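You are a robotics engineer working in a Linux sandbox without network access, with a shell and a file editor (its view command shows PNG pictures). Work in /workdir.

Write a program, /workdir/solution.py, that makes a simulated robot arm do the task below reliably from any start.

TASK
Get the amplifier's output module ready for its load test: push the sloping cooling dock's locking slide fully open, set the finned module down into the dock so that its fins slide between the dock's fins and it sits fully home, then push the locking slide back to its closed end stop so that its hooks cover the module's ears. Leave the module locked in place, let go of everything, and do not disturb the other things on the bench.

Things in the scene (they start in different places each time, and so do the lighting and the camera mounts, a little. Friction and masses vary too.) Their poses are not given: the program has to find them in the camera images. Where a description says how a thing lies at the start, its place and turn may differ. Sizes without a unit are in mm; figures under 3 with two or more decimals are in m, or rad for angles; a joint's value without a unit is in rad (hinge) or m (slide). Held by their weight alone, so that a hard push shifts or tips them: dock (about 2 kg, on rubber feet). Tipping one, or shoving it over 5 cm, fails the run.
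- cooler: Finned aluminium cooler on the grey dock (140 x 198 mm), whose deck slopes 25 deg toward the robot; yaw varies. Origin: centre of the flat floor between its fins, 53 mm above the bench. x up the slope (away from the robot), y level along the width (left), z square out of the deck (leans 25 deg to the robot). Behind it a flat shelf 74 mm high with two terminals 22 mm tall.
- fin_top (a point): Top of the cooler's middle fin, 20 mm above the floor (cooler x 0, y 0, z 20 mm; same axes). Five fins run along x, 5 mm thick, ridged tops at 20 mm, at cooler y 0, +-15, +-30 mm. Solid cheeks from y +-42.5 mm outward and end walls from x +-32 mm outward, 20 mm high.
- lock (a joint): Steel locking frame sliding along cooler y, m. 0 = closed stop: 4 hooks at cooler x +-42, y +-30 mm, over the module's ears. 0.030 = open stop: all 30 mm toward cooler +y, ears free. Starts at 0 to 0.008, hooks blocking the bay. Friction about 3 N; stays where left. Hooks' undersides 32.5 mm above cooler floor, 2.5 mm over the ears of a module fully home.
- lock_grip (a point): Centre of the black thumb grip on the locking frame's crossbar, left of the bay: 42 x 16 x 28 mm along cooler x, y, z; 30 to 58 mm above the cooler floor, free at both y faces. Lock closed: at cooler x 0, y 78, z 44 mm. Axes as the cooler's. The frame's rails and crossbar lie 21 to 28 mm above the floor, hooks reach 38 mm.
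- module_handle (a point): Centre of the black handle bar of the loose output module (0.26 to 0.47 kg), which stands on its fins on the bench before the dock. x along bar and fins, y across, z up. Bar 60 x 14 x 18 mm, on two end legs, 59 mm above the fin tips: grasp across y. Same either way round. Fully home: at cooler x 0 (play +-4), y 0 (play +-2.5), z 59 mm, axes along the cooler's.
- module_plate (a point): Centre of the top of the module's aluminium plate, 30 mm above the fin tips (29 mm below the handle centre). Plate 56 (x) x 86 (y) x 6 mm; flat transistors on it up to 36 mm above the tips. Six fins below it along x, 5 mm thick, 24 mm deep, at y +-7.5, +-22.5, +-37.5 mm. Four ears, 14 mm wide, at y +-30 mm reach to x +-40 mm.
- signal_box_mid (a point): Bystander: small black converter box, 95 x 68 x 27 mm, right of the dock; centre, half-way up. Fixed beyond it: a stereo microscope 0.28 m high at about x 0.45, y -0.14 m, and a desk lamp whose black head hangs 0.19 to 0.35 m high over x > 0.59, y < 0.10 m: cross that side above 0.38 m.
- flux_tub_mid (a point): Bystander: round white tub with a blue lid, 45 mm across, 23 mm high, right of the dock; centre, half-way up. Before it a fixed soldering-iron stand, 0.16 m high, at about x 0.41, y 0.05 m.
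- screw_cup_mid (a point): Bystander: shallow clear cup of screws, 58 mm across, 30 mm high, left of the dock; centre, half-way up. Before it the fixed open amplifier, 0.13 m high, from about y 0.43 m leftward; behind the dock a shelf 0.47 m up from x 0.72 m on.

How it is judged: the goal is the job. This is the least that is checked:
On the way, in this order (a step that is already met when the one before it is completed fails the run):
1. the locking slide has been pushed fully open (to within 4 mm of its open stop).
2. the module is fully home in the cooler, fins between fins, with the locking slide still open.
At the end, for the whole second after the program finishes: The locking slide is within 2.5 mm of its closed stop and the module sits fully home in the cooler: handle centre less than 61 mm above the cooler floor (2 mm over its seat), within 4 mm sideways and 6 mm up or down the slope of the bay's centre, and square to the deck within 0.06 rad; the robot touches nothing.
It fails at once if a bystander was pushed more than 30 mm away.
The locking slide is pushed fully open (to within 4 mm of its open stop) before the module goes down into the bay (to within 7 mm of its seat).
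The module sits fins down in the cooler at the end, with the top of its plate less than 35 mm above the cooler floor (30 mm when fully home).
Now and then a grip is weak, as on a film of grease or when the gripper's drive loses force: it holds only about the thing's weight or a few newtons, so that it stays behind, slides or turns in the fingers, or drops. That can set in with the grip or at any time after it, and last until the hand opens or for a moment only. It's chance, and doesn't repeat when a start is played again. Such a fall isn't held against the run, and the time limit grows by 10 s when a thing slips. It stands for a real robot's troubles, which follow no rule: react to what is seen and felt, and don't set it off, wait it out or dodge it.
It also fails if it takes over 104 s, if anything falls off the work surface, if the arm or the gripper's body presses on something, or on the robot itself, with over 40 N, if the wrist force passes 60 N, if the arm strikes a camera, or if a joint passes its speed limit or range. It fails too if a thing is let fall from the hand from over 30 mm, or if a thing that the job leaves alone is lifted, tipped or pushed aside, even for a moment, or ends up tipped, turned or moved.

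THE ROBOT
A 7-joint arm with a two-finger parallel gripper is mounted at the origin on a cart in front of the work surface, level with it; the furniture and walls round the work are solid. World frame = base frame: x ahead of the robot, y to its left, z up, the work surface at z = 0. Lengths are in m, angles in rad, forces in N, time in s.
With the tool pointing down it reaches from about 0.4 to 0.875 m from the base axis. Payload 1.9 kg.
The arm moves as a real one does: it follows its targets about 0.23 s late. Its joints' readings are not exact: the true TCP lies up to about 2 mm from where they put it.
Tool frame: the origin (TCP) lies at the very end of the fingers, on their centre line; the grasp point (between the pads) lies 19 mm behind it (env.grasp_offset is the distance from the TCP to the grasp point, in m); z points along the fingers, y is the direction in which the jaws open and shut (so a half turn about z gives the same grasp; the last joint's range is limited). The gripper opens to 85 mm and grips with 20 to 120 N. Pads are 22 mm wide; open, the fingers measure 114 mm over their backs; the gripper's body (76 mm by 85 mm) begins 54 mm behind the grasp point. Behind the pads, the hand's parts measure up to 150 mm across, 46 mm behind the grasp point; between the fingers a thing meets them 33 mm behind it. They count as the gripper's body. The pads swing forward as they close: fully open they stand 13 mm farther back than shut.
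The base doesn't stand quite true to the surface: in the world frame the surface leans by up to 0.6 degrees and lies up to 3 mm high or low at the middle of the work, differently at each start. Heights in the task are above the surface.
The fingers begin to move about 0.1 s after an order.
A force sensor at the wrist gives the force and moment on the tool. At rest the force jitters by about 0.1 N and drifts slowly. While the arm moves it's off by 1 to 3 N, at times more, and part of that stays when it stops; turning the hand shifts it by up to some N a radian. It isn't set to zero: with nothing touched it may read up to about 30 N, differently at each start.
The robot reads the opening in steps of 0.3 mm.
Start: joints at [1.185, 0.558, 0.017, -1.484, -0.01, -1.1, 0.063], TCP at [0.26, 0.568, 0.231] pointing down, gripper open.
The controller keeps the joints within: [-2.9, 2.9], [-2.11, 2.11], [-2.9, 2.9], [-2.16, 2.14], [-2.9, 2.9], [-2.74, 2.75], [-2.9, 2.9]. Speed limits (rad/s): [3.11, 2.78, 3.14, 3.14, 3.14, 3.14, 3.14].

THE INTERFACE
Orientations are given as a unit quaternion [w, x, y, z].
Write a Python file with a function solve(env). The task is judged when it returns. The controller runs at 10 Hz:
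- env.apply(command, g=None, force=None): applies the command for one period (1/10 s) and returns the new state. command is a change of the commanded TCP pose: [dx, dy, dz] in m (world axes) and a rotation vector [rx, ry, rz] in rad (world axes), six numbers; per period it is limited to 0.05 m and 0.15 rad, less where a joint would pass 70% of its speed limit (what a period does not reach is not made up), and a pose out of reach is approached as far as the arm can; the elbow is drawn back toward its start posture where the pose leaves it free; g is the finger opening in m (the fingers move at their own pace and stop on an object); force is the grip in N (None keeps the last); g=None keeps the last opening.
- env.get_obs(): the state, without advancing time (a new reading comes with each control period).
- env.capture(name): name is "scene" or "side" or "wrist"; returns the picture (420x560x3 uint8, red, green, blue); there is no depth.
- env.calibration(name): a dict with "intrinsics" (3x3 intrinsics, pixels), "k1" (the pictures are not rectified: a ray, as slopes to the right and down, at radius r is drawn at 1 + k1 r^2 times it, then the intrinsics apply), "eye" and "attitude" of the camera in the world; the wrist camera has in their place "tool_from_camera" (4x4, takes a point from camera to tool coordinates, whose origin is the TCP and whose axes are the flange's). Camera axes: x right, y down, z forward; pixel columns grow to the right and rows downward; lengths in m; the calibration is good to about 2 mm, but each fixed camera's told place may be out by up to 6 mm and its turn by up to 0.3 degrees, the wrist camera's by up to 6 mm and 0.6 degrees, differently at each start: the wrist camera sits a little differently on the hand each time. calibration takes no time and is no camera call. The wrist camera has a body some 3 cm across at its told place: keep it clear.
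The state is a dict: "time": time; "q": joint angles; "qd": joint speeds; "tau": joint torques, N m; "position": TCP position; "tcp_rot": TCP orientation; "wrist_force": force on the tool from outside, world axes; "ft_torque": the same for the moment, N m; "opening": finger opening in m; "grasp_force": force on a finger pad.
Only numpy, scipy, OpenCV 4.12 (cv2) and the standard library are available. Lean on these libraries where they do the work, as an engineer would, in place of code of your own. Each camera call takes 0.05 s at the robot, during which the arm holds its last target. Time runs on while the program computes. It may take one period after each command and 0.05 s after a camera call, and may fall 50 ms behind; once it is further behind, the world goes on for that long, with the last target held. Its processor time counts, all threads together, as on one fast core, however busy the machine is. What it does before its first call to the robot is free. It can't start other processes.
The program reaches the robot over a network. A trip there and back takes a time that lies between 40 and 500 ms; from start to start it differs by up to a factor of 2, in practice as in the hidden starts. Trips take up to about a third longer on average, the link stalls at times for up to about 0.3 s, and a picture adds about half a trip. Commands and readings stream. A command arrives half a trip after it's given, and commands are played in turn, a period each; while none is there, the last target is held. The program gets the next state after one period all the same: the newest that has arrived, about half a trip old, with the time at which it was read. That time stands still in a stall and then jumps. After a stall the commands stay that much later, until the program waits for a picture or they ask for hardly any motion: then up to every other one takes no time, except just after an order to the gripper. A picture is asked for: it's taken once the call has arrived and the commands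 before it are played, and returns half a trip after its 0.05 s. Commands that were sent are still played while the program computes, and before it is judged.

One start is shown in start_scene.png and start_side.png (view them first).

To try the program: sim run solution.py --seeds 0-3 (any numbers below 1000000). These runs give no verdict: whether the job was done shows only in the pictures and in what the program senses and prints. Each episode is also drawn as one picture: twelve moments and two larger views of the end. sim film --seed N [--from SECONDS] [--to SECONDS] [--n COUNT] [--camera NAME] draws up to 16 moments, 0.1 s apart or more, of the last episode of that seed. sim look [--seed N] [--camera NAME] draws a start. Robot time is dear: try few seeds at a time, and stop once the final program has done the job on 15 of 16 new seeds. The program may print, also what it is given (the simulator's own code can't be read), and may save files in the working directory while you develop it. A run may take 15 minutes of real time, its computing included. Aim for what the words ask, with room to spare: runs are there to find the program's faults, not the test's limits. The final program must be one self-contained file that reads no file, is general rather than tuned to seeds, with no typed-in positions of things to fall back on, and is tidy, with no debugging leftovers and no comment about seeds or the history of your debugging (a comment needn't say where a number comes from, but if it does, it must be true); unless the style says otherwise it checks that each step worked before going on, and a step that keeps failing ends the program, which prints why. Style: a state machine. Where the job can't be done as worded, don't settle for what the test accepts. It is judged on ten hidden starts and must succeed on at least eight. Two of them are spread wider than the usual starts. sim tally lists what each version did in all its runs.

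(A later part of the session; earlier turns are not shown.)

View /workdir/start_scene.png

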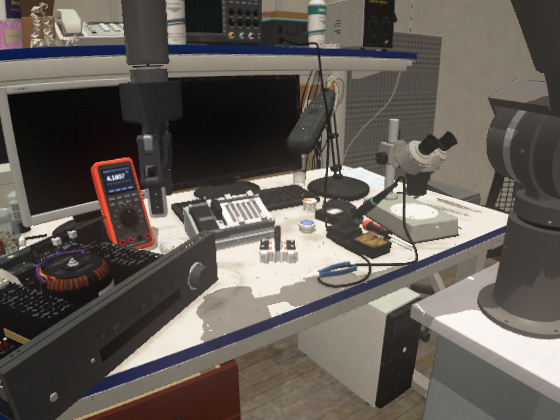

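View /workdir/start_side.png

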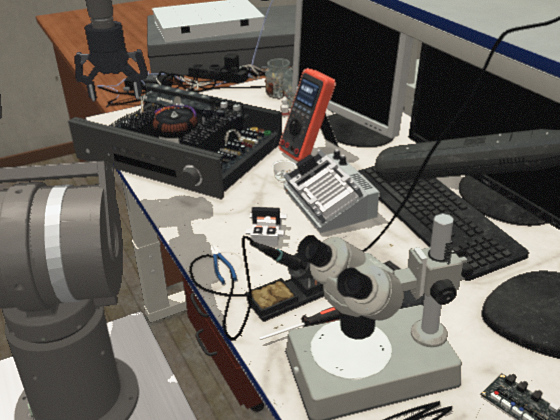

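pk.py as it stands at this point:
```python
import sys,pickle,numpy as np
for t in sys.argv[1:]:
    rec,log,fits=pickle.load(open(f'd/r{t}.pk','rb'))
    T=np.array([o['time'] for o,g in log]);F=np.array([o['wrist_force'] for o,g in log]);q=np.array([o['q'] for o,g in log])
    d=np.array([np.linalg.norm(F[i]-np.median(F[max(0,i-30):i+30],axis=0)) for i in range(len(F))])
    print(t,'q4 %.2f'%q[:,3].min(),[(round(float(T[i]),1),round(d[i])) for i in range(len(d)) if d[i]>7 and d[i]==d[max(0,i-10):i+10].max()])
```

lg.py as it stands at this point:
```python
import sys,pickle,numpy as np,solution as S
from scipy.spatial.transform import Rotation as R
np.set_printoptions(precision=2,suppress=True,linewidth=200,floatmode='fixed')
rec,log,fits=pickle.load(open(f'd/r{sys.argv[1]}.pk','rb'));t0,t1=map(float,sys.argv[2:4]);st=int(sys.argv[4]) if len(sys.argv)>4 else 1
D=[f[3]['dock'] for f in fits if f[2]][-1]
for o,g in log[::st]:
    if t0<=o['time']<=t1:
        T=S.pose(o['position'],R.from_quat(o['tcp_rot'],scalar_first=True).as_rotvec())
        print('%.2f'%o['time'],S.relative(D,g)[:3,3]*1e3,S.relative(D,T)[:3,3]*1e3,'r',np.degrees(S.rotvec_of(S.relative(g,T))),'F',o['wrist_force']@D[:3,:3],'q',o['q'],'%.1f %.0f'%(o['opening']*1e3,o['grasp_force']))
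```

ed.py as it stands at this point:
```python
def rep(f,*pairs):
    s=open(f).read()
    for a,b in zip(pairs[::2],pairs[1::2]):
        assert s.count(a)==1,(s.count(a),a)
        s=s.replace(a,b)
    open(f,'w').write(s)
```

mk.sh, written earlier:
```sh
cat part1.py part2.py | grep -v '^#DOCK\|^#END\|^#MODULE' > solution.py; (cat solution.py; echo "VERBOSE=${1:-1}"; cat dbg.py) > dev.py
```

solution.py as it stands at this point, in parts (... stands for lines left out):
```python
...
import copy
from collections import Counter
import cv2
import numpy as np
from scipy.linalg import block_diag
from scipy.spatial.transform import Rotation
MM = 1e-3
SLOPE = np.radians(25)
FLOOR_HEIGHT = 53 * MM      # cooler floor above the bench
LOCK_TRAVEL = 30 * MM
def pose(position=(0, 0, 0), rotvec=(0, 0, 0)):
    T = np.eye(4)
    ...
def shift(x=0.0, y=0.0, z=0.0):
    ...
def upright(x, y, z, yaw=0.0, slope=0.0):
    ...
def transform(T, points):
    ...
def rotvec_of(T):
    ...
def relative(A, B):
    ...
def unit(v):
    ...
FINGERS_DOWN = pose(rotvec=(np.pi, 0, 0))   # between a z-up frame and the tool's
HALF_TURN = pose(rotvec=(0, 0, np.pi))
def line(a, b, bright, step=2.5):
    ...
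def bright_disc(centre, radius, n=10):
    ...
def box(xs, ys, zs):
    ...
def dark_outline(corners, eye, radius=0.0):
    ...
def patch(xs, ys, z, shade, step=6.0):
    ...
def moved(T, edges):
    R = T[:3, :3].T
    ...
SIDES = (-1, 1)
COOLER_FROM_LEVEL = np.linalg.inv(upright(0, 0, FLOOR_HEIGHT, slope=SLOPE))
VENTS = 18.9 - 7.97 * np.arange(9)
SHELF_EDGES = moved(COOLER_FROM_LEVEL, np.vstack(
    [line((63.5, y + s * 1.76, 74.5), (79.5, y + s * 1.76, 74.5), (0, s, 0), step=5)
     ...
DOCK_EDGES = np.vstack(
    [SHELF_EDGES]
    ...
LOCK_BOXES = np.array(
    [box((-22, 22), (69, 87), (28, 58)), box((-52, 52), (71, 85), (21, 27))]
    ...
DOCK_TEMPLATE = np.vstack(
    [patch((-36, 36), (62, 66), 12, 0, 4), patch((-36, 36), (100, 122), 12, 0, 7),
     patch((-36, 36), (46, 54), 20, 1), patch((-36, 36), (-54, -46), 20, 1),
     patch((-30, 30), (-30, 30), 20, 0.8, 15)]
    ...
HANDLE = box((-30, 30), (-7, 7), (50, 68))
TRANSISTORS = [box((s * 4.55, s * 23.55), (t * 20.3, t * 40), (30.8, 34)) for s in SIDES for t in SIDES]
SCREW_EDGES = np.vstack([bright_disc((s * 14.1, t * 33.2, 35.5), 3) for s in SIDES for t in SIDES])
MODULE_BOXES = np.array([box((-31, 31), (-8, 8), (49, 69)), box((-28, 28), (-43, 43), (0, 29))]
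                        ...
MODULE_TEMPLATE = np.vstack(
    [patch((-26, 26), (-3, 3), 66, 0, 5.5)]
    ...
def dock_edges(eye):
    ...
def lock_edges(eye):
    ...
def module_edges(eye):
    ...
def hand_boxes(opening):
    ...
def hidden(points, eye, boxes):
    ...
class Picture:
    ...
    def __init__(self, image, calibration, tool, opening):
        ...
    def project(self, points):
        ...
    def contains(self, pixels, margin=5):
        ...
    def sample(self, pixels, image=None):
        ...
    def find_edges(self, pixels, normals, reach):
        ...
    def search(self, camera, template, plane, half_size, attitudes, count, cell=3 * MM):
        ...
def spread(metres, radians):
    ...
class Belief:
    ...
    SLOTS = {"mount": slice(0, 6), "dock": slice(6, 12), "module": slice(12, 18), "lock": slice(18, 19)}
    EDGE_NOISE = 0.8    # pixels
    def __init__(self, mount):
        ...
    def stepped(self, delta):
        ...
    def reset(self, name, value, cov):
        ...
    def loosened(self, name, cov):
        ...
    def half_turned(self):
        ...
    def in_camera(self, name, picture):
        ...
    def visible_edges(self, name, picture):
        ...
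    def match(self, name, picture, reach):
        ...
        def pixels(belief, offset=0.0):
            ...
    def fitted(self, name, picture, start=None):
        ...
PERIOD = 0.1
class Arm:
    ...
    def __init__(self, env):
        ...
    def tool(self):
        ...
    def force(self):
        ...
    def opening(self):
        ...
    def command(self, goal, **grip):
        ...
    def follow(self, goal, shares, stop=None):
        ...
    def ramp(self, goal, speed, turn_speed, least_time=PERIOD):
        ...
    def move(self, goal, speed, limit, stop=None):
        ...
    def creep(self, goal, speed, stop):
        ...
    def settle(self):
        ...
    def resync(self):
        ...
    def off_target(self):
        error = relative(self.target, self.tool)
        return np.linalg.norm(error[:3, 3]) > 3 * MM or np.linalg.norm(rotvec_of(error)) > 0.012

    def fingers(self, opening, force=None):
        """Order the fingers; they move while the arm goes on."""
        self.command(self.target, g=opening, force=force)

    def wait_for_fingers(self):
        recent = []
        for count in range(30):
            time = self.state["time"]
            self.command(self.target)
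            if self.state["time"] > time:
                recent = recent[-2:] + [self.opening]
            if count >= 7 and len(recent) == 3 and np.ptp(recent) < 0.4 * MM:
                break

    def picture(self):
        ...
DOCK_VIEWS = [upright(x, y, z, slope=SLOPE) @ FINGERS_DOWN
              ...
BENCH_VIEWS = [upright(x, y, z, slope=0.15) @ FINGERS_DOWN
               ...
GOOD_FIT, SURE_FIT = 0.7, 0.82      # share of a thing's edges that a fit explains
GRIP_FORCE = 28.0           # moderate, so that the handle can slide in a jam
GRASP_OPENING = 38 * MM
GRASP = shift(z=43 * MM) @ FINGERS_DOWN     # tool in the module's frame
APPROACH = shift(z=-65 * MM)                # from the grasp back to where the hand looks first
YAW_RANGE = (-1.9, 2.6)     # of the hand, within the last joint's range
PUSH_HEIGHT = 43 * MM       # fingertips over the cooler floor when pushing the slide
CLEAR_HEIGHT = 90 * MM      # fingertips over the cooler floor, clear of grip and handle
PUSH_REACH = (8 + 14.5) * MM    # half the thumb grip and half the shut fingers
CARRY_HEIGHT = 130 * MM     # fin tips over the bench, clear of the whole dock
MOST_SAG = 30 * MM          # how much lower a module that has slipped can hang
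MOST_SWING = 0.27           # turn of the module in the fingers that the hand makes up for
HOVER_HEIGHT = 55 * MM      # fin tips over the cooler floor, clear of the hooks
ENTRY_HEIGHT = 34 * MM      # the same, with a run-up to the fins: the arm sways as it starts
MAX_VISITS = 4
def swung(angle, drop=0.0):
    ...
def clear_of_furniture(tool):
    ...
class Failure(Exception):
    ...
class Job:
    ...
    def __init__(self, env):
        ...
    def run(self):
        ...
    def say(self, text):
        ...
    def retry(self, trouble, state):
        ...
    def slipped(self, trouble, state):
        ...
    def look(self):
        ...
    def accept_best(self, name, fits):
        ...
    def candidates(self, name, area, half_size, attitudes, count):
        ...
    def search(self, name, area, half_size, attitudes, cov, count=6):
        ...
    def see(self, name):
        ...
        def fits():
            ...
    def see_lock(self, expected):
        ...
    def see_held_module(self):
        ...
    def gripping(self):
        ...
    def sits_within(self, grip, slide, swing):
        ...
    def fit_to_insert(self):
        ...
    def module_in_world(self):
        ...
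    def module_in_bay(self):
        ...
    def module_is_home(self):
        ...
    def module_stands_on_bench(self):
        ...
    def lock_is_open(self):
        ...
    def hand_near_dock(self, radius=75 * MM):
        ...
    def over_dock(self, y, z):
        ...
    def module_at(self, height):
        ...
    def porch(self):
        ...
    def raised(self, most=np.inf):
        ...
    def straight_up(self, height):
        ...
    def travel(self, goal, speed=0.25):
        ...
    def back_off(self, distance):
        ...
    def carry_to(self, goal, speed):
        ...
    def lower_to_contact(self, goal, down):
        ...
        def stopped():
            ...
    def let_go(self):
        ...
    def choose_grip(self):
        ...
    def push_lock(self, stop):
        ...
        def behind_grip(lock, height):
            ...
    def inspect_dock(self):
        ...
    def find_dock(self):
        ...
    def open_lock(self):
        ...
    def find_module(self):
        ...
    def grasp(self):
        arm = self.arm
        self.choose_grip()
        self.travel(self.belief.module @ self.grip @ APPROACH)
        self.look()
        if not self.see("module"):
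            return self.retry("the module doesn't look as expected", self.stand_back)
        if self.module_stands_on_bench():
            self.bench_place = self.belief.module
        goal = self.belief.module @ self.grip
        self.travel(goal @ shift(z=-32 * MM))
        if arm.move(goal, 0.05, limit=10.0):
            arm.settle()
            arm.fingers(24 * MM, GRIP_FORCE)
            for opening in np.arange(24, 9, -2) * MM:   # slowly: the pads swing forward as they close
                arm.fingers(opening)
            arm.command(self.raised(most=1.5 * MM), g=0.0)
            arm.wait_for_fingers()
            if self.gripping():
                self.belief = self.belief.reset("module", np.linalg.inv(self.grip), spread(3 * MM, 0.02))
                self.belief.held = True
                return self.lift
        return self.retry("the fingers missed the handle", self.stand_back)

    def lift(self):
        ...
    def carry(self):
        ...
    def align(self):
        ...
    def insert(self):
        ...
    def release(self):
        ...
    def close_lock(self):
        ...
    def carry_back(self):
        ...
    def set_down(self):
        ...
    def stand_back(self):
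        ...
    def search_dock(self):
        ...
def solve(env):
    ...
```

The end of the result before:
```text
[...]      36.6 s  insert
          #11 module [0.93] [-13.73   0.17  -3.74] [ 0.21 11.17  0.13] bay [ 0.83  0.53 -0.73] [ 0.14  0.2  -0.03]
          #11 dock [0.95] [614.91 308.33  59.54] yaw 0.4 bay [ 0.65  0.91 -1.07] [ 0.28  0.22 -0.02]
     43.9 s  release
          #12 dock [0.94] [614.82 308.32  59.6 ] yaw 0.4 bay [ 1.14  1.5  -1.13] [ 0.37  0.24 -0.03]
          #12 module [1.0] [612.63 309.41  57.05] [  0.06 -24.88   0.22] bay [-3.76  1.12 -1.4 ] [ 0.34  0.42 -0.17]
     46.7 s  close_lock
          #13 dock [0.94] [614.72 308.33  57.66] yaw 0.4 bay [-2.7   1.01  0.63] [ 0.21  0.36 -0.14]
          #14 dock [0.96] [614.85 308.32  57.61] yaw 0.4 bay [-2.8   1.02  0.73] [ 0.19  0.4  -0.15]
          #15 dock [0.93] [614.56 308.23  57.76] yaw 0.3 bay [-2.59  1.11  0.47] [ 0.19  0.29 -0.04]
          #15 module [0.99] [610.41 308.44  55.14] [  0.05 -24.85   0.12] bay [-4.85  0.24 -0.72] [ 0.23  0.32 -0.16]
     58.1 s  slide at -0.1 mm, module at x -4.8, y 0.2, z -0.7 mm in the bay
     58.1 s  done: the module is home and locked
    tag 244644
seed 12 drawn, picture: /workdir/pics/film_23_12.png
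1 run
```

```bash
cd /workdir; python3 pk.py 244644 254455; python3 lg.py 244644 25.3 32.5 2| sed 's/ r \[[^]]*\]//; s/ q \[[^]]*\]//'
```

```text
244644 q4 -1.96 [(13.8, 9), (26.8, 25), (43.4, 14)]
254455 q4 -2.12 [(26.4, 11), (38.0, 22), (51.3, 10), (64.7, 15)]
25.48 [ -58.10 -154.98   12.52] [ -57.76 -154.76   13.07] F [ 2.14  8.47 -2.70] 20.1 0
25.68 [ -58.10 -154.98   12.52] [ -57.89 -155.02   12.99] F [ 1.94  7.42 -0.81] 16.0 1
25.87 [ -57.47 -154.99   13.88] [ -57.75 -154.97   12.94] F [4.08 8.45 8.11] 13.5 29
26.07 [ -57.47 -154.99   13.88] [ -57.70 -154.96   12.91] F [ 3.08  8.24 11.51] 13.5 30
26.27 [ -57.47 -154.99   13.88] [ -57.61 -154.95   12.86] F [ 3.44  8.10 13.46] 13.5 30
26.47 [ -57.47 -154.99   13.88] [ -57.52 -154.95   12.81] F [ 4.21  8.35 16.64] 13.5 31
26.68 [ -56.27 -155.00   16.42] [ -57.44 -154.95   12.76] F [ 4.55  8.36 19.66] 13.5 31
26.88 [ -51.01 -155.06   27.62] [ -57.35 -154.95   12.71] F [ 4.86  8.33 19.83] 13.5 31
27.07 [ -49.81 -155.07   30.17] [ -57.23 -154.44   14.63] F [-0.16  8.69 -7.34] 13.5 27
27.27 [ -49.81 -155.07   30.17] [ -53.73 -155.02   25.24] F [ 0.60  8.51 -6.89] 13.5 27
27.48 [ -49.81 -155.07   30.17] [ -52.27 -155.40   30.09] F [ 0.28  8.55 -6.88] 13.5 27
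27.66 [ -49.81 -155.07   30.17] [ -52.56 -155.79   30.50] F [ 0.11  8.48 -7.05] 13.5 27
27.87 [ -49.81 -155.07   30.17] [ -50.63 -155.25   30.85] F [ 0.17  8.44 -6.86] 13.5 27
28.07 [ -49.81 -155.07   30.17] [ -49.64 -155.05   31.05] F [ 0.11  8.32 -6.87] 13.5 27
28.65 [ -48.74 -155.08   32.45] [ -49.19 -154.89   30.95] F [ 0.36  8.46 -6.90] 13.5 27
28.85 [ -41.40 -155.16   48.07] [ -49.18 -154.81   30.96] F [ 0.26  8.40 -6.79] 13.5 27
29.05 [ -29.91 -155.28   72.53] [ -48.74 -155.24   34.13] F [-0.24  8.21 -7.02] 13.5 27
29.24 [ -17.59 -155.40   98.76] [ -41.63 -154.81   47.28] F [ 0.04  8.49 -7.53] 13.5 27
29.45 [  -7.75 -155.50  119.68] [ -30.08 -154.66   70.79] F [-0.48  8.15 -6.63] 13.5 27
29.64 [  -3.74 -155.55  128.22] [ -18.51 -154.91   94.77] F [ 0.18  8.33 -6.97] 13.5 27
29.84 [  -5.41 -144.05  129.38] [  -8.66 -155.22  115.68] F [ 0.50  8.54 -5.90] 13.5 27
30.04 [  -9.58 -115.32  132.28] [  -4.09 -155.30  126.36] F [ 0.45  8.59 -6.95] 13.5 27
30.25 [-15.01 -77.97 136.05] [  -4.97 -145.51  129.73] F [-0.08  7.93 -7.58] 13.5 27
30.45 [-20.44 -40.62 139.81] [  -8.87 -117.52  132.56] F [-0.40  8.08 -6.85] 13.5 27
30.64 [-24.61 -11.89 142.71] [-12.11 -83.96 138.09] F [-0.44  7.89 -6.76] 13.5 27
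30.85 [-26.28  -0.40 143.87] [-16.16 -46.50 143.42] F [ 0.30  9.51 -7.13] 13.5 27
31.05 [-22.68  -0.38 137.97] [-20.06 -18.67 145.78] F [-0.11  8.17 -5.61] 13.5 27
31.24 [-14.37  -0.33 124.37] [-23.80  -4.61 144.82] F [ 0.46  8.33 -6.83] 13.5 27
31.45 [ -5.12  -0.27 109.24] [-19.02   6.10 136.93] F [-0.51  8.48 -5.60] 13.5 27
31.65 [ 1.30 -0.23 98.72] [-11.28   5.55 123.88] F [-0.23  7.36 -6.71] 13.5 27
31.85 [ 2.28 -0.22 97.12] [ -1.13   6.41 111.67] F [ 0.08  8.38 -6.75] 13.5 27
32.05 [ 2.28 -0.22 97.12] [ 0.32  6.72 99.13] F [-0.37  8.42 -7.02] 13.2 34
32.25 [ 2.28 -0.22 97.12] [ 2.61  8.50 97.52] F [-0.14  8.77 -6.72] 13.2 34
32.44 [ 2.28 -0.22 97.12] [ 3.90  2.95 98.63] F [-0.18  8.12 -6.92] 13.2 34
```

```bash
cd /workdir; python3 - <<'E'
from ed import rep
rep('part2.py','''            arm.command(self.raised(most=1.5 * MM), g=0.0)
            arm.wait_for_fingers()
''','''            arm.command(self.raised(most=1.5 * MM), g=0.0)
            arm.wait_for_fingers(grip=GRIP_FORCE / 2)
''',
'''    def wait_for_fingers(self):
''','''    def wait_for_fingers(self, grip=np.inf):
        """Wait until the fingers are at rest, or press with the given force."""
''',
'''            if count >= 7 and len(recent) == 3 and np.ptp(recent) < 0.4 * MM:
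''','''            at_rest = count >= 7 and len(recent) == 3 and np.ptp(recent) < 0.4 * MM
            if at_rest or self.state["grasp_force"] > grip:
''')
E
sh mk.sh 1; sed -n '/^# -* arm/,$p' solution.py; awk 'length>120' solution.py
```

```text
# ---------------------------------------------------------------- arm

PERIOD = 0.1


class Arm:
    """Smooth, force-guarded straight moves on top of the 10 Hz interface."""

    def __init__(self, env):
        self.env = env
        self.state = env.get_obs()
        self.target = self.tool

    @property
    def tool(self):
        rotation = Rotation.from_quat(np.roll(self.state["tcp_rot"], -1))
        return pose(self.state["position"], rotation.as_rotvec())

    @property
    def force(self):
        return np.array(self.state["wrist_force"])

    @property
    def opening(self):
        return self.state["opening"]

    def command(self, goal, **grip):
        turn = rotvec_of(goal @ np.linalg.inv(self.target))
        self.state = self.env.apply(np.r_[goal[:3, 3] - self.target[:3, 3], turn], **grip)
        self.target = goal

    def follow(self, goal, shares, stop=None):
        """Command the given shares of the way to goal.  If stop() holds, halt and return False."""
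        start = self.target
        way, turn = goal[:3, 3] - start[:3, 3], rotvec_of(relative(start, goal))
        for s in shares:
            self.command(pose(s * way) @ start @ pose(rotvec=s * turn))
            if stop and stop():
                self.follow(self.tool, self.ramp(self.tool, 0.25, 1.0))
                return False
        return True

    def ramp(self, goal, speed, turn_speed, least_time=PERIOD):
        """Even shares of the way to goal, one for each period."""
        way = relative(self.target, goal)
        time = max(np.linalg.norm(way[:3, 3]) / speed, np.linalg.norm(rotvec_of(way)) / turn_speed, least_time)
        return np.linspace(0, 1, int(np.ceil(time / PERIOD)) + 1)[1:]

    def move(self, goal, speed, limit, stop=None):
        """Go smoothly to goal.  False if the force changed by over limit, or stop() held."""
        bias = self.force
        length = np.linalg.norm((goal - self.target)[:3, 3])
        s = self.ramp(goal, speed / 1.5, 0.7, max(np.sqrt(7.5 * length), 0.3))
        return self.follow(goal, s * s * (3 - 2 * s),
                           lambda: np.linalg.norm(self.force - bias) > limit or (stop and stop()))

    def creep(self, goal, speed, stop):
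        """Go to goal at an even pace.  False if stop() held."""
        return self.follow(goal, self.ramp(goal, speed, 0.2), stop)

    def settle(self):
        """Wait until the readings show the hand at rest."""
        recent = []
        for count in range(25):
            time = self.state["time"]
            self.command(self.target)
            if self.state["time"] > time:
                recent = recent[-2:] + [self.tool[:3, 3]]
            error = np.linalg.norm(self.tool[:3, 3] - self.target[:3, 3])
            if (count >= 4 and len(recent) == 3 and np.ptp(recent, axis=0).max() < 0.6 * MM
                    and (error < 2 * MM or count >= 12)):
                break

    def resync(self):
        """Take the hand's pose as the target: near a joint's limits commands get cut short."""
        self.target = self.tool

    def off_target(self):
        error = relative(self.target, self.tool)
        return np.linalg.norm(error[:3, 3]) > 3 * MM or np.linalg.norm(rotvec_of(error)) > 0.012

    def fingers(self, opening, force=None):
        """Order the fingers; they move while the arm goes on."""
        self.command(self.target, g=opening, force=force)

    def wait_for_fingers(self, grip=np.inf):
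        """Wait until the fingers are at rest, or press with the given force."""
        recent = []
        for count in range(30):
            time = self.state["time"]
            self.command(self.target)
            if self.state["time"] > time:
                recent = recent[-2:] + [self.opening]
            at_rest = count >= 7 and len(recent) == 3 and np.ptp(recent) < 0.4 * MM
            if at_rest or self.state["grasp_force"] > grip:
                break

    def picture(self):
        self.settle()
        image = self.env.capture("wrist")
        self.state = self.env.get_obs()
        if self.off_target():
            self.resync()
        return Picture(image, self.env.calibration("wrist"), self.tool, self.opening)


# ---------------------------------------------------------------- the job

# Tool poses from which the wrist camera overlooks the work area.
DOCK_VIEWS = [upright(x, y, z, slope=SLOPE) @ FINGERS_DOWN
              for x, y, z in ((0.51, 0.23, 0.22), (0.52, 0.30, 0.27), (0.50, 0.17, 0.27))]
BENCH_VIEWS = [upright(x, y, z, slope=0.15) @ FINGERS_DOWN
               for x, y, z in ((0.39, 0.28, 0.23), (0.33, 0.33, 0.22), (0.48, 0.36, 0.22), (0.47, 0.19, 0.22))]

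GOOD_FIT, SURE_FIT = 0.7, 0.82      # share of a thing's edges that a fit explains
GRIP_FORCE = 28.0           # moderate, so that the handle can slide in a jam
GRASP_OPENING = 38 * MM
GRASP = shift(z=43 * MM) @ FINGERS_DOWN     # tool in the module's frame
APPROACH = shift(z=-65 * MM)                # from the grasp back to where the hand looks first
YAW_RANGE = (-1.9, 2.6)     # of the hand, within the last joint's range
PUSH_HEIGHT = 43 * MM       # fingertips over the cooler floor when pushing the slide
CLEAR_HEIGHT = 90 * MM      # fingertips over the cooler floor, clear of grip and handle
PUSH_REACH = (8 + 14.5) * MM    # half the thumb grip and half the shut fingers
CARRY_HEIGHT = 130 * MM     # fin tips over the bench, clear of the whole dock
MOST_SAG = 30 * MM          # how much lower a module that has slipped can hang
MOST_SWING = 0.27           # turn of the module in the fingers that the hand makes up for
HOVER_HEIGHT = 55 * MM      # fin tips over the cooler floor, clear of the hooks
ENTRY_HEIGHT = 34 * MM      # the same, with a run-up to the fins: the arm sways as it starts
MAX_VISITS = 4


def swung(angle, drop=0.0):
    """The module turned about its handle's y axis, and lowered."""
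    return pose((0, 0, 59 * MM - drop), (0, angle, 0)) @ shift(z=-59 * MM)


def clear_of_furniture(tool):
    """Whether the wrist keeps off the shelf, and the camera off the lamp, with the hand not leaning far."""
    wrist, camera = transform(tool, np.array([(0, 0, -0.32), (0.073, 0, -0.144)]))
    return wrist[0] < 0.65 and (camera[0] < 0.56 or camera[1] > 0.13) and -tool[2, 2] > np.cos(0.6)


class Failure(Exception):
    """The job can't go on."""


class Job:
    """The state machine: each state does one step, checks it and names the next."""

    def __init__(self, env):
        self.arm = Arm(env)
        self.belief = Belief(env.calibration("wrist")["tool_from_camera"])
        self.picture = None
        self.grip = GRASP           # tool in the module's frame, as it was grasped
        self.bench_place = None     # where the module last stood on the bench
        self.trouble = ""

    def run(self):
        visits = Counter()
        state = self.find_dock
        while state is not None:
            visits[state.__name__] += 1
            if visits[state.__name__] > MAX_VISITS:
                raise Failure(f"{state.__name__} was tried {MAX_VISITS} times; last trouble: {self.trouble}")
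            self.say(state.__name__)
            state = state()

    def say(self, text):
        print(f"{self.arm.state['time']:5.1f} s  {text}")

    def retry(self, trouble, state):
        self.trouble = trouble
        self.say(trouble)
        return state

    def slipped(self, trouble, state):
        """Go on to state if the module is still between the fingers."""
        if self.gripping():
            return self.retry(trouble, state)
        return self.retry("the module left the fingers", self.stand_back)

    # ------------------------------------------------------------ seeing

    def look(self):
        """Take a picture.  The arm's own error differs from one place to the next."""
        self.picture = self.arm.picture()
        self.belief = self.belief.loosened("dock", spread(1 * MM, 0.002))
        if not self.belief.held:
            self.belief = self.belief.loosened("module", spread(1.5 * MM, 0.01))

    def accept_best(self, name, fits):
        """Go through the fits of a thing, and keep the best if it is good."""
        best, best_share = None, GOOD_FIT
        for fit, share in fits:
            if share > best_share:
                best, best_share = fit, share
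            if share > SURE_FIT:
                break
        if best is not None:
            self.belief = best
        return best is not None

    def candidates(self, name, area, half_size, attitudes, count):
        template = DOCK_TEMPLATE if name == "dock" else MODULE_TEMPLATE
        camera = self.picture.tool @ self.belief.mount
        return self.picture.search(camera, template, area, half_size, attitudes, count)

    def search(self, name, area, half_size, attitudes, cov, count=6):
        """Find a thing whose place is not known."""
        return self.accept_best(name, (self.belief.reset(name, T, cov).fitted(name, self.picture)
                                       for T in self.candidates(name, area, half_size, attitudes, count)))

    def see(self, name):
        """Measure the dock or the loose module, at its believed place or near it."""
        def fits():
            yield self.belief.fitted(name, self.picture)
            believed = getattr(self.belief, name)
            level = upright(0, 0, 0, slope=SLOPE if name == "dock" else 0.0)    # the dock slides on the bench
            attitudes = [upright(0, 0, 0, yaw) @ level for yaw in 0.05 * np.arange(-6, 7)]
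            for T in self.candidates(name, believed @ np.linalg.inv(level), 50 * MM, attitudes, 4):
                way = relative(believed, T)
                cov = spread(max(2 * MM, np.linalg.norm(way[:3, 3]) / 2), max(0.02, np.linalg.norm(rotvec_of(way)) / 2))
                yield self.belief.loosened(name, cov).fitted(name, self.picture, start=T)

        return self.accept_best(name, fits())

    def see_lock(self, expected):
        places = sorted(np.linspace(0, LOCK_TRAVEL, 7), key=lambda y: abs(y - expected))
        return self.accept_best("lock", (self.belief.reset("lock", y, (5 * MM) ** 2).fitted("lock", self.picture)
                                         for y in places))

    def see_held_module(self):
        """The pads fix the module's y, roll and yaw; it may slide and swing between them."""
        cov = spread((5 * MM, 0.3 * MM, 5 * MM), (0.006, 0.15, 0.006))
        guesses = (self.belief.module @ swung(angle, drop * MM)
                   for angle in (0, 0.2, -0.2, 0.4, -0.4) for drop in (0, 10, 20))
        return self.gripping() and self.accept_best(
            "module", (self.belief.reset("module", T, cov).fitted("module", self.picture) for T in guesses))

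    def gripping(self):
        return 11 * MM < self.arm.opening < 18 * MM

    def sits_within(self, grip, slide, swing):
        """Whether the held module has slid and swung less than that from the given grip."""
        slip, handle = grip @ self.belief.module, HANDLE.mean(axis=0)
        return np.linalg.norm(transform(slip, handle) - handle) < slide and abs(rotvec_of(slip)[1]) < swing

    def fit_to_insert(self):
        return self.sits_within(GRASP, 13 * MM, MOST_SWING)

    def module_in_world(self):
        belief = self.belief
        return self.arm.tool @ belief.module if belief.held else belief.module

    def module_in_bay(self):
        return relative(self.belief.dock, self.module_in_world())

    def module_is_home(self):
        T = self.module_in_bay()
        return ((np.abs(T[:3, 3]) < np.array([6, 4, 2]) * MM).all()
                and T[2, 2] > np.cos(0.05) and abs(T[1, 0]) < 0.12)

    def module_stands_on_bench(self):
        T = self.module_in_world()
        return T[2, 2] > np.cos(0.1) and T[2, 3] < 10 * MM

    def lock_is_open(self):
        return self.belief.lock > LOCK_TRAVEL - 3 * MM

    def hand_near_dock(self, radius=75 * MM):
        return np.linalg.norm((self.arm.target - self.belief.dock)[:2, 3]) < radius

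    # ------------------------------------------------------------ moving

    def over_dock(self, y, z):
        return self.belief.dock @ shift(0, y, z) @ FINGERS_DOWN

    def module_at(self, height):
        """Tool pose that puts the held module square over the bay."""
        return self.belief.dock @ shift(z=height) @ np.linalg.inv(self.belief.module)

    def porch(self):
        """Tool pose before the dock, still upright: leaning here would fold the elbow to its limit."""
        return self.belief.dock @ COOLER_FROM_LEVEL @ shift(-85 * MM, 0, CARRY_HEIGHT) @ GRASP

    def raised(self, most=np.inf):
        """Tool pose toward carrying height: square off the deck, or straight up off the bench."""
        tool = self.arm.target
        base, height = (self.belief.dock, HOVER_HEIGHT + 10 * MM) if self.hand_near_dock() else (pose(), CARRY_HEIGHT)
        rise = np.clip(height + GRASP[2, 3] - relative(base, tool)[2, 3], 0, most)
        return pose(rise * base[:3, 2]) @ tool

    def straight_up(self, height):
        """Tool pose with the fingertips at least that high over the bench."""
        return shift(z=max(0.0, height - self.arm.target[2, 3])) @ self.arm.target

    def travel(self, goal, speed=0.25):
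        if not self.arm.move(goal, speed, limit=20.0):
            raise Failure("the hand met something on its way")

    def back_off(self, distance):
        self.arm.move(self.arm.target @ shift(z=-distance), 0.12, limit=40.0)

    def carry_to(self, goal, speed):
        return self.arm.move(goal, speed, limit=14.0, stop=lambda: not self.gripping())

    def lower_to_contact(self, goal, down):
        """Creep to goal, and a little past it along down, until the module bears on something."""
        arm = self.arm
        bias = arm.force

        def stopped():
            return (bias - arm.force) @ down > 4.5 or not self.gripping()

        if arm.creep(pose(-1.5 * MM * down) @ goal, 0.008, stopped):
            arm.creep(pose(3.5 * MM * down) @ goal, 0.0018, stopped)

    def let_go(self):
        self.arm.fingers(GRASP_OPENING)
        self.arm.wait_for_fingers()
        self.belief = self.belief.reset("module", self.module_in_world(), spread(3 * MM, 0.04))
        self.belief.held = False

    def choose_grip(self):
        """Take the module the way round, and at the slant, that needs least turning and keeps the arm clear."""
        options = []
        for half_turn in (False, True):
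            module = self.belief.module @ HALF_TURN if half_turn else self.belief.module
            yaw = np.arctan2(module[1, 0], module[0, 0])
            for angle in 0.04 * np.arange(-15, 16):
                if YAW_RANGE[0] < yaw < YAW_RANGE[1] and clear_of_furniture(module @ swung(angle) @ GRASP @ APPROACH):
                    options.append((abs(angle) + 0.1 * abs(yaw), half_turn, angle))
        if not options:
            raise Failure("the module lies so that the hand can't get at its handle")
        _, half_turn, angle = min(options)
        self.grip = swung(angle) @ GRASP
        if half_turn:
            self.belief = self.belief.half_turned()

    def push_lock(self, stop):
        """Push the slide to one of its stops with the back of the shut fingers.

        The last stretch is measured in a picture, so the dock is not shoved.
        """
        arm = self.arm
        side = 1 if stop > 0 else -1

        def behind_grip(lock, height):
            return self.over_dock(78 * MM + lock - side * PUSH_REACH, height)

        start = self.belief.lock - side * 13 * MM
        arm.fingers(0.0, 40.0)
        self.travel(behind_grip(start, CLEAR_HEIGHT))
        arm.settle()
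        if arm.off_target():
            arm.resync()
            self.travel(behind_grip(start, CLEAR_HEIGHT))
        if arm.move(behind_grip(start, PUSH_HEIGHT), 0.06, limit=10.0):
            arm.move(behind_grip(stop - side * 10 * MM, PUSH_HEIGHT), 0.035, limit=12.0)
            left = 10 * MM
            for _ in range(4):
                self.look()
                if not (self.see("dock") and self.see_lock(stop - side * left)):
                    break
                left = side * (stop - self.belief.lock)
                ahead = pose(side * (left + 0.3 * MM) * self.belief.dock[:3, 1]) @ arm.target
                if left < 0.6 * MM or not arm.move(ahead, 0.015, limit=9.0):
                    break
                left = 0.0
            arm.move(pose(-side * 5 * MM * self.belief.dock[:3, 1]) @ arm.target, 0.05, limit=40.0)
        self.back_off(CLEAR_HEIGHT - PUSH_HEIGHT)
        arm.fingers(GRASP_OPENING)

    def inspect_dock(self):
        """Measure dock and slide from above.  False if they can't be made out."""
        self.travel(self.over_dock(40 * MM, CLEAR_HEIGHT + 10 * MM))
        self.look()
        return self.see("dock") and self.see_lock(self.belief.lock)

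    # ------------------------------------------------------------ states of the job

    def find_dock(self):
        attitudes = [upright(0, 0, 0, yaw, SLOPE) for yaw in np.radians(np.arange(-42, 43, 3))]
        for view in DOCK_VIEWS:
            self.travel(view, 0.3)
            self.look()
            area = shift(view[0, 3] + 0.08, view[1, 3], FLOOR_HEIGHT)
            if (self.search("dock", area, 0.16, attitudes, spread(4 * MM, (0.015, 0.008, 0.04)))
                    and self.inspect_dock()):
                return self.open_lock
        raise Failure("the dock is nowhere to be seen")

    def open_lock(self):
        self.push_lock(LOCK_TRAVEL)
        if self.inspect_dock() and self.belief.lock > LOCK_TRAVEL - 1.2 * MM:
            return self.find_module
        return self.retry("the slide is not at its open stop", self.open_lock)

    def find_module(self):
        attitudes = [upright(0, 0, 0, yaw) for yaw in np.radians(np.arange(0, 180, 6))]
        for view in BENCH_VIEWS:
            self.travel(view)
            self.look()
            area = shift(view[0, 3] + 0.03, view[1, 3])
            if self.search("module", area, 0.2, attitudes, spread((5 * MM, 5 * MM, 3 * MM), (0.008, 0.008, 0.06))):
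                return self.grasp
        return self.retry("the module is not standing on the bench", self.search_dock)

    def grasp(self):
        arm = self.arm
        self.choose_grip()
        self.travel(self.belief.module @ self.grip @ APPROACH)
        self.look()
        if not self.see("module"):
            return self.retry("the module doesn't look as expected", self.stand_back)
        if self.module_stands_on_bench():
            self.bench_place = self.belief.module
        goal = self.belief.module @ self.grip
        self.travel(goal @ shift(z=-32 * MM))
        if arm.move(goal, 0.05, limit=10.0):
            arm.settle()
            arm.fingers(24 * MM, GRIP_FORCE)
            for opening in np.arange(24, 9, -2) * MM:   # slowly: the pads swing forward as they close
                arm.fingers(opening)
            arm.command(self.raised(most=1.5 * MM), g=0.0)
            arm.wait_for_fingers(grip=GRIP_FORCE / 2)
            if self.gripping():
                self.belief = self.belief.reset("module", np.linalg.inv(self.grip), spread(3 * MM, 0.02))
                self.belief.held = True
                return self.lift
        return self.retry("the fingers missed the handle", self.stand_back)

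    def lift(self):
        from_bench = self.module_stands_on_bench()
        self.arm.move(self.raised(most=18 * MM), 0.08, limit=40.0)
        self.look()
        put_down = self.set_down if from_bench else self.carry_back
        if not (self.see_held_module() and self.sits_within(self.grip, 7 * MM, 0.12) and self.fit_to_insert()):
            return self.slipped("the module sits badly in the fingers", put_down)
        if not self.lock_is_open():
            return self.retry("the slide has been knocked off its open stop", put_down)
        return self.carry

    def carry(self):
        if (self.carry_to(self.raised(), 0.15)
                and (self.hand_near_dock() or self.carry_to(self.porch(), 0.2))
                and self.carry_to(self.module_at(HOVER_HEIGHT), 0.1)):
            return self.align
        return self.slipped("the module met something on the way", self.carry_back)

    def align(self):
        for attempt in range(5):
            self.look()
            if not (self.see_held_module() and self.fit_to_insert()):
                return self.slipped("the module slipped in the fingers", self.carry_back)
            if not self.see("dock"):
                continue
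            error = self.module_in_bay()
            x, y, height = np.abs(error[:3, 3])
            skew = np.linalg.norm(rotvec_of(error))
            if x < 2 * MM and y < 1.4 * MM and abs(height - ENTRY_HEIGHT) < 3 * MM and skew < 0.025:
                return self.insert
            if attempt > 1:
                self.arm.resync()
            far_off = max(x, y) > 3 * MM or skew > 0.05
            self.carry_to(self.module_at(max(height, ENTRY_HEIGHT) if far_off else ENTRY_HEIGHT), 0.05)
        return self.slipped("the module won't line up with the bay", self.carry_back)

    def insert(self):
        grip = np.linalg.inv(self.belief.module)
        self.lower_to_contact(self.module_at(0), -self.belief.dock[:3, 2])
        self.look()
        if not (self.see_held_module() and self.sits_within(grip, 5 * MM, 0.1)):
            return self.slipped("the module slipped onto the dock", self.release)
        self.see("dock")
        if self.module_in_bay()[2, 3] < 2 * MM:
            return self.release
        self.arm.move(self.raised(most=25 * MM), 0.05, limit=40.0)
        return self.slipped("the module stopped short of its seat", self.align)

    def release(self):
        self.let_go()
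        self.back_off(55 * MM)
        self.look()
        if self.see("dock") and self.see("module") and self.module_is_home():
            return self.close_lock
        return self.retry("the module is not home", self.search_dock)

    def close_lock(self):
        self.push_lock(0.0)
        if not (self.inspect_dock() and self.belief.lock < 1.2 * MM):
            return self.retry("the slide is not at its closed stop", self.close_lock)
        if not (self.see("module") and self.module_is_home()):
            raise Failure("the slide is closed, but the module doesn't look home")
        x, y, z = self.module_in_bay()[:3, 3] / MM
        self.say(f"slide at {self.belief.lock / MM:.1f} mm, module at x {x:.1f}, y {y:.1f}, z {z:.1f} mm in the bay")
        return None

    # ------------------------------------------------------------ states of recovery

    def carry_back(self):
        """Take a badly held module back over its place on the bench."""
        height = CARRY_HEIGHT + MOST_SAG
        if not (self.carry_to(self.raised(), 0.15)
                and self.carry_to(self.straight_up(height + GRASP[2, 3]), 0.15)
                and self.carry_to(self.bench_place @ shift(z=height) @ GRASP, 0.2)
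                and self.carry_to(self.bench_place @ shift(z=MOST_SAG + 10 * MM) @ GRASP, 0.15)):
            return self.slipped("the module met something on the way back", self.carry_back)
        self.look()
        self.see_held_module()
        return self.slipped("the module needs a new grasp", self.set_down)

    def set_down(self):
        height = relative(self.bench_place, self.module_in_world())[2, 3]
        if height > 2 * MM:
            goal = self.bench_place @ np.linalg.inv(self.belief.module)
            if height > 12 * MM:
                self.carry_to(shift(z=10 * MM) @ goal, 0.04)
                self.arm.settle()
            self.lower_to_contact(goal, np.array([0.0, 0.0, -1.0]))
        self.let_go()
        self.back_off(45 * MM)
        if self.lock_is_open():
            return self.grasp
        self.travel(self.straight_up(0.16))
        return self.open_lock

    def stand_back(self):
        """Open the hand and get clear of a module whose place is no longer known."""
        near_dock = self.hand_near_dock(110 * MM)
        self.belief = self.belief.reset("module", None, np.eye(6))
        self.belief.held = False
        self.arm.fingers(GRASP_OPENING)
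        self.arm.wait_for_fingers()
        self.arm.move(self.straight_up(0.18), 0.15, limit=40.0)
        return self.search_dock if near_dock else self.find_module

    def search_dock(self):
        """Look for a module that lies anyhow, handle up, on or against the dock."""
        self.belief = self.belief.reset("module", None, np.eye(6))
        area = self.belief.dock @ COOLER_FROM_LEVEL @ shift(-40 * MM)
        self.travel(area @ upright(-0.03, 0.02, 0.19, slope=0.3) @ FINGERS_DOWN)
        self.look()
        if self.see("dock"):
            self.see_lock(LOCK_TRAVEL)
        attitudes = [upright(0, 0, z * MM, slope=slope) @ pose(rotvec=(roll, 0, 0)) @ upright(0, 0, -35 * MM, yaw)
                     for z in (40, 70, 100) for slope in (-0.35, 0, 0.44, 0.85) for roll in (0, -0.35, 0.35)
                     for yaw in np.radians(np.arange(0, 180, 12))]
        if not self.search("module", area, 0.11, attitudes, spread((8 * MM, 8 * MM, 15 * MM), 0.2), count=25):
            return self.retry("the module is not on the dock", self.find_module)
        if self.module_is_home():
            return self.close_lock
        return self.grasp


def solve(env):
    job = Job(env)
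    try:
        job.run()
        job.say("done: the module is home and locked")
    except Failure as failure:
        job.say(f"stopped: {failure}")
```

```bash
cd /workdir; cat > fin.sh <<'E'
sim run solution.py --seeds $1 | tee -a final.log | grep -Ev ' s  (find_dock|open_lock|find_module|grasp|lift|carry|align|insert|release|close_lock)$|printed:'
E
sh fin.sh 100-103; sh fin.sh 104-107
```

```text
seed 100: ran (60.04 s, 0.25 s of it while the program computed)
  peaks (forces smoothed over 0.04 s; joint_speed as a share of its limit): {'wrist_N': 13.12, 'joint_speed': 0.29}
     58.6 s  slide at -0.3 mm, module at x -4.5, y -0.9, z -0.7 mm in the bay
     58.6 s  done: the module is home and locked
seed 101: ran (58.1 s, 0.24 s of it while the program computed)
  peaks (forces smoothed over 0.04 s; joint_speed as a share of its limit): {'wrist_N': 13.21, 'joint_speed': 0.3}
     56.7 s  slide at -0.3 mm, module at x -4.6, y 0.4, z -0.8 mm in the bay
     56.7 s  done: the module is home and locked
seed 102: ran (53.51 s, 0.24 s of it while the program computed)
  peaks (forces smoothed over 0.04 s; joint_speed as a share of its limit): {'wrist_N': 12.42, 'joint_speed': 0.38}
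     52.1 s  slide at -0.1 mm, module at x -4.7, y 0.1, z -1.0 mm in the bay
     52.1 s  done: the module is home and locked
seed 103: ran (64.39 s, 0.36 s of it while the program computed)
  peaks (forces smoothed over 0.04 s; joint_speed as a share of its limit): {'wrist_N': 19.23, 'joint_speed': 0.35}
     27.2 s  the module sits badly in the fingers
     27.2 s  set_down
     63.0 s  slide at -0.2 mm, module at x -4.6, y 0.7, z -0.7 mm in the bay
     63.0 s  done: the module is home and locked
seed 100 drawn, picture: /workdir/pics/film_27_100.png
seed 101 drawn, picture: /workdir/pics/film_27_101.png
seed 102 drawn, picture: /workdir/pics/film_27_102.png
seed 103 drawn, picture: /workdir/pics/film_27_103.png
4 run
seed 104: ran (56.14 s, 0.27 s of it while the program computed)
  peaks (forces smoothed over 0.04 s; joint_speed as a share of its limit): {'wrist_N': 13.06, 'joint_speed': 0.36}
     54.8 s  slide at -0.1 mm, module at x -4.5, y 0.1, z -0.5 mm in the bay
     54.8 s  done: the module is home and locked
seed 105: ran (57.42 s, 0.27 s of it while the program computed)
  peaks (forces smoothed over 0.04 s; joint_speed as a share of its limit): {'wrist_N': 14.55, 'joint_speed': 0.31}
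     56.0 s  slide at -0.2 mm, module at x -4.8, y -0.2, z -0.8 mm in the bay
     56.0 s  done: the module is home and locked
seed 106: ran (57.68 s, 0.51 s of it while the program computed)
  peaks (forces smoothed over 0.04 s; joint_speed as a share of its limit): {'wrist_N': 13.42, 'joint_speed': 0.28}
     56.3 s  slide at -0.2 mm, module at x -4.2, y -1.4, z -0.7 mm in the bay
     56.3 s  done: the module is home and locked
seed 107: ran (62.88 s, 0.25 s of it while the program computed)
  peaks (forces smoothed over 0.04 s; joint_speed as a share of its limit): {'wrist_N': 12.38, 'joint_speed': 0.31}
     25.6 s  the module sits badly in the fingers
     25.6 s  set_down
     61.5 s  slide at -0.2 mm, module at x -4.6, y -1.0, z -1.0 mm in the bay
     61.5 s  done: the module is home and locked
seed 104 drawn, picture: /workdir/pics/film_31_104.png
seed 105 drawn, picture: /workdir/pics/film_31_105.png
seed 106 drawn, picture: /workdir/pics/film_31_106.png
seed 107 drawn, picture: /workdir/pics/film_31_107.png
4 run
```

```bash
cd /workdir; sh fin.sh 108-111; sh fin.sh 112-115
```

```text
seed 108: ran (55.13 s, 0.26 s of it while the program computed)
  peaks (forces smoothed over 0.04 s; joint_speed as a share of its limit): {'wrist_N': 13.61, 'joint_speed': 0.32}
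     53.8 s  slide at -0.1 mm, module at x -4.5, y -0.6, z -0.6 mm in the bay
     53.8 s  done: the module is home and locked
seed 109: ran (66.13 s, 0.42 s of it while the program computed)
  peaks (forces smoothed over 0.04 s; joint_speed as a share of its limit): {'wrist_N': 11.54, 'joint_speed': 0.32}
     27.7 s  the module sits badly in the fingers
     27.7 s  set_down
     64.8 s  slide at -0.3 mm, module at x -4.4, y -1.6, z -0.5 mm in the bay
     64.8 s  done: the module is home and locked
seed 110: ran (58.28 s, 0.28 s of it while the program computed)
  peaks (forces smoothed over 0.04 s; joint_speed as a share of its limit): {'wrist_N': 15.35, 'joint_speed': 0.31}
     56.9 s  slide at -0.0 mm, module at x -4.6, y -0.7, z -0.9 mm in the bay
     56.9 s  done: the module is home and locked
seed 111: ran (59.72 s, 0.53 s of it while the program computed)
  peaks (forces smoothed over 0.04 s; joint_speed as a share of its limit): {'wrist_N': 13.77, 'joint_speed': 0.35}
     58.3 s  slide at -0.1 mm, module at x -4.4, y 0.4, z -0.4 mm in the bay
     58.3 s  done: the module is home and locked
seed 108 drawn, picture: /workdir/pics/film_35_108.png
seed 109 drawn, picture: /workdir/pics/film_35_109.png
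seed 110 drawn, picture: /workdir/pics/film_35_110.png
seed 111 drawn, picture: /workdir/pics/film_35_111.png
4 run
seed 112: ran (53.71 s, 0.25 s of it while the program computed)
  peaks (forces smoothed over 0.04 s; joint_speed as a share of its limit): {'wrist_N': 12.42, 'joint_speed': 0.31}
     52.4 s  slide at -0.1 mm, module at x -4.5, y 0.3, z -0.8 mm in the bay
     52.4 s  done: the module is home and locked
seed 113: ran (55.31 s, 0.26 s of it while the program computed)
  peaks (forces smoothed over 0.04 s; joint_speed as a share of its limit): {'wrist_N': 14.35, 'joint_speed': 0.32}
     54.0 s  slide at -0.3 mm, module at x -4.6, y -1.9, z -0.8 mm in the bay
     54.0 s  done: the module is home and locked
seed 114: ran (54.16 s, 0.25 s of it while the program computed)
  peaks (forces smoothed over 0.04 s; joint_speed as a share of its limit): {'wrist_N': 12.59, 'joint_speed': 0.35}
     52.8 s  slide at -0.1 mm, module at x -4.7, y -0.7, z -1.1 mm in the bay
     52.8 s  done: the module is home and locked
seed 115: ran (56.68 s, 0.3 s of it while the program computed)
  peaks (forces smoothed over 0.04 s; joint_speed as a share of its limit): {'wrist_N': 11.32, 'joint_speed': 0.32}
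     55.3 s  slide at -0.1 mm, module at x -4.7, y -0.8, z -1.0 mm in the bay
     55.3 s  done: the module is home and locked
seed 112 drawn, picture: /workdir/pics/film_39_112.png
seed 113 drawn, picture: /workdir/pics/film_39_113.png
seed 114 drawn, picture: /workdir/pics/film_39_114.png
seed 115 drawn, picture: /workdir/pics/film_39_115.png
4 run
```

```bash
cd /workdir; python3 - <<'E'
import cv2,glob,numpy as np
ims=[]
for s in range(100,116):
    im=cv2.imread(glob.glob(f'pics/film_*_{s}.png')[0])[675:,:600][60:360,120:520].copy();cv2.putText(im,str(s),(4,20),0,.7,(0,255,255),2);ims.append(im)
cv2.imwrite('m.png',np.vstack([np.hstack(ims[i:i+4]) for i in range(0,16,4)]))
E
sim tally; grep -n -i 'seed\|debug\|pickle\|open(' solution.py; python3 -m pyflakes solution.py 2>&1 | head -3; sim film --seed 107 --from 22.5 --to 34 --n 8 --camera wrist
```

View /workdir/m.png

```text
versions 1-3: 5 runs
version 4, dev.py: 3 runs, on seeds 0-2; peak wrist force 22 N, highest fall 0 mm, largest shift of a thing to be left alone 0 mm
version 5, dev.py: 4 runs, on seeds 3-6; peak wrist force 25 N, highest fall 0 mm, largest shift of a thing to be left alone 0 mm
version 6, dev.py: 2 runs, on seeds 7-8; peak wrist force 13 N, highest fall 16 mm, largest shift of a thing to be left alone 0 mm
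version 7, dev.py: 1 runs, on seeds 9; peak wrist force 29 N, highest fall 19 mm, largest shift of a thing to be left alone 0 mm
version 8, dev.py: 1 runs, on seeds 8; peak wrist force 32 N, highest fall 16 mm, largest shift of a thing to be left alone 0 mm
version 9, dev.py: 1 runs, on seeds 10; peak wrist force 15 N, highest fall 75 mm, largest shift of a thing to be left alone 0 mm
version 10, dev.py: 1 runs, on seeds 11; peak wrist force 34 N, highest fall 14 mm, largest shift of a thing to be left alone 0 mm
version 11, dev.py: 2 runs, on seeds 12-13; peak wrist force 29 N, highest fall 0 mm, largest shift of a thing to be left alone 0 mm
version 12, dev.py: 1 runs, on seeds 14; peak wrist force 19 N, highest fall 8 mm, largest shift of a thing to be left alone 0 mm
version 13, dev.py: 1 runs, on seeds 14; peak wrist force 17 N, highest fall 7 mm, largest shift of a thing to be left alone 0 mm
version 14, dev.py: 1 runs, on seeds 12; peak wrist force 25 N, highest fall 0 mm, largest shift of a thing to be left alone 0 mm
version 15, solution.py as it stands: 16 runs, on seeds 100-115; peak wrist force 19 N, highest fall 0 mm, largest shift of a thing to be left alone 0 mm
645:    def lock_is_open(self):
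818:        if not self.lock_is_open():
901:        if self.lock_is_open():
picture: /workdir/pics/part_2_107.png
```

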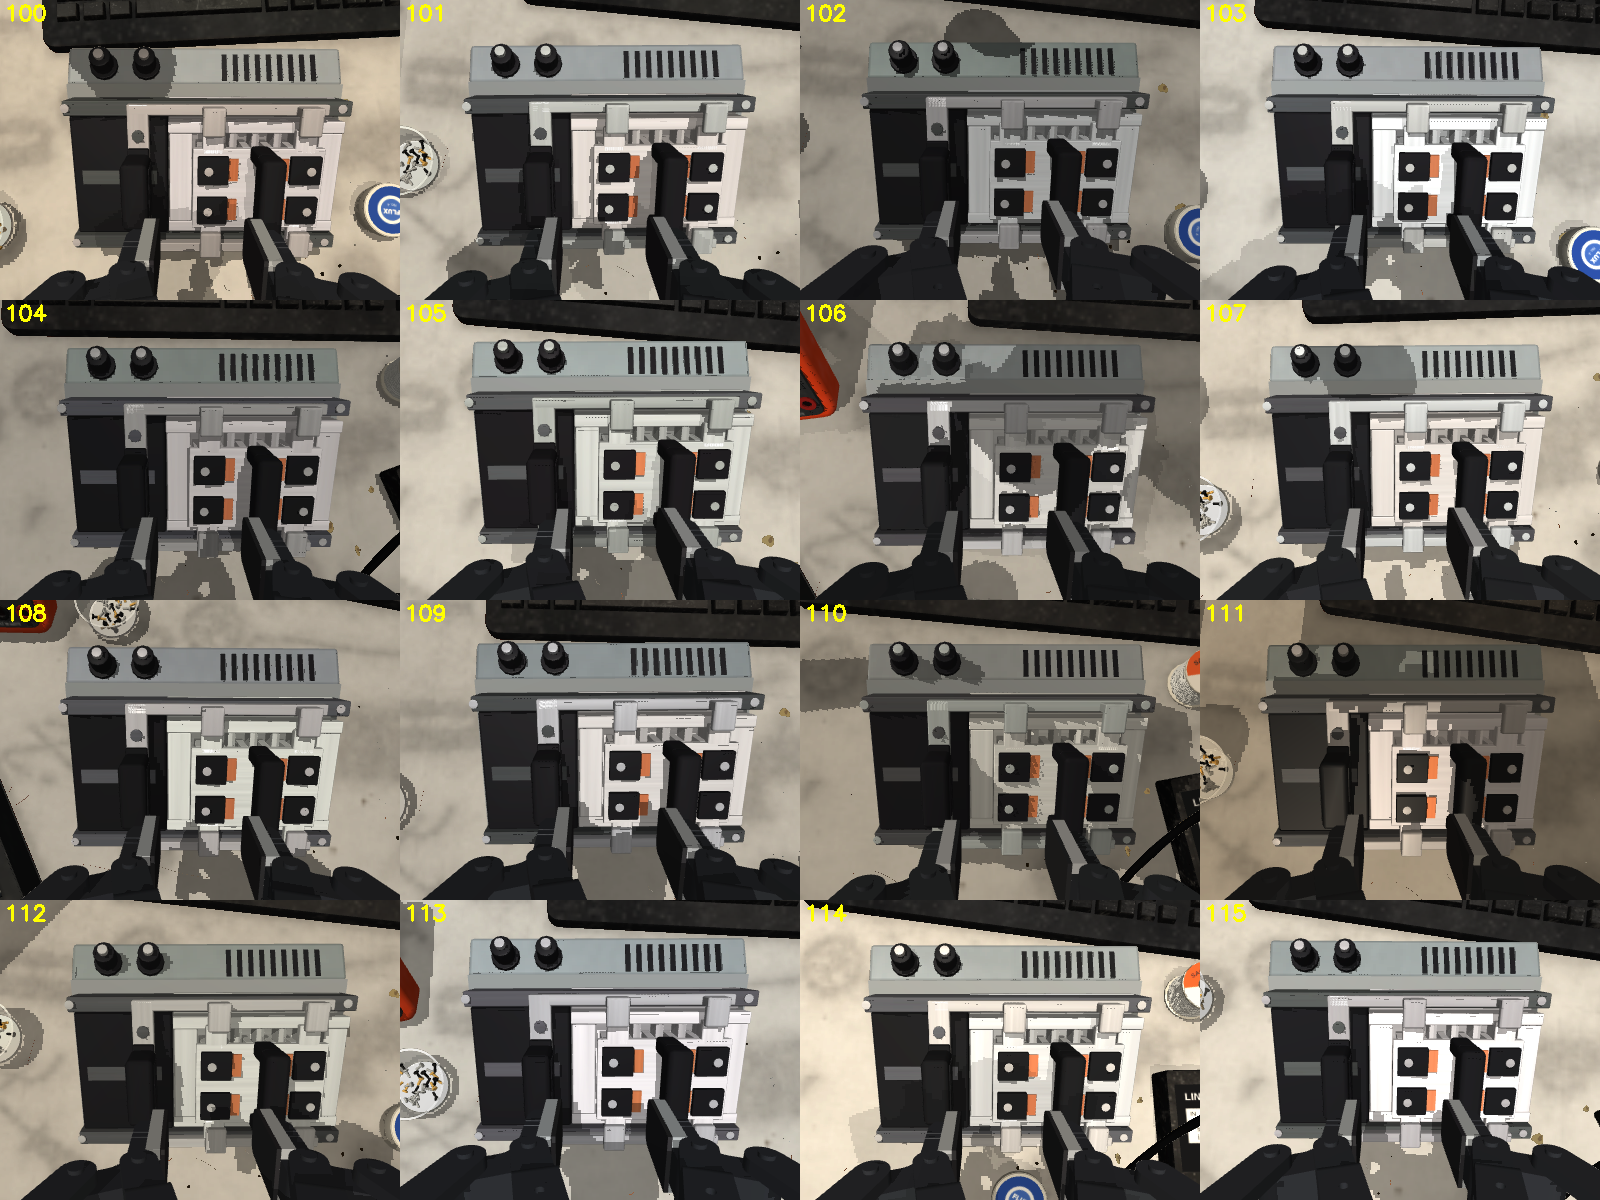

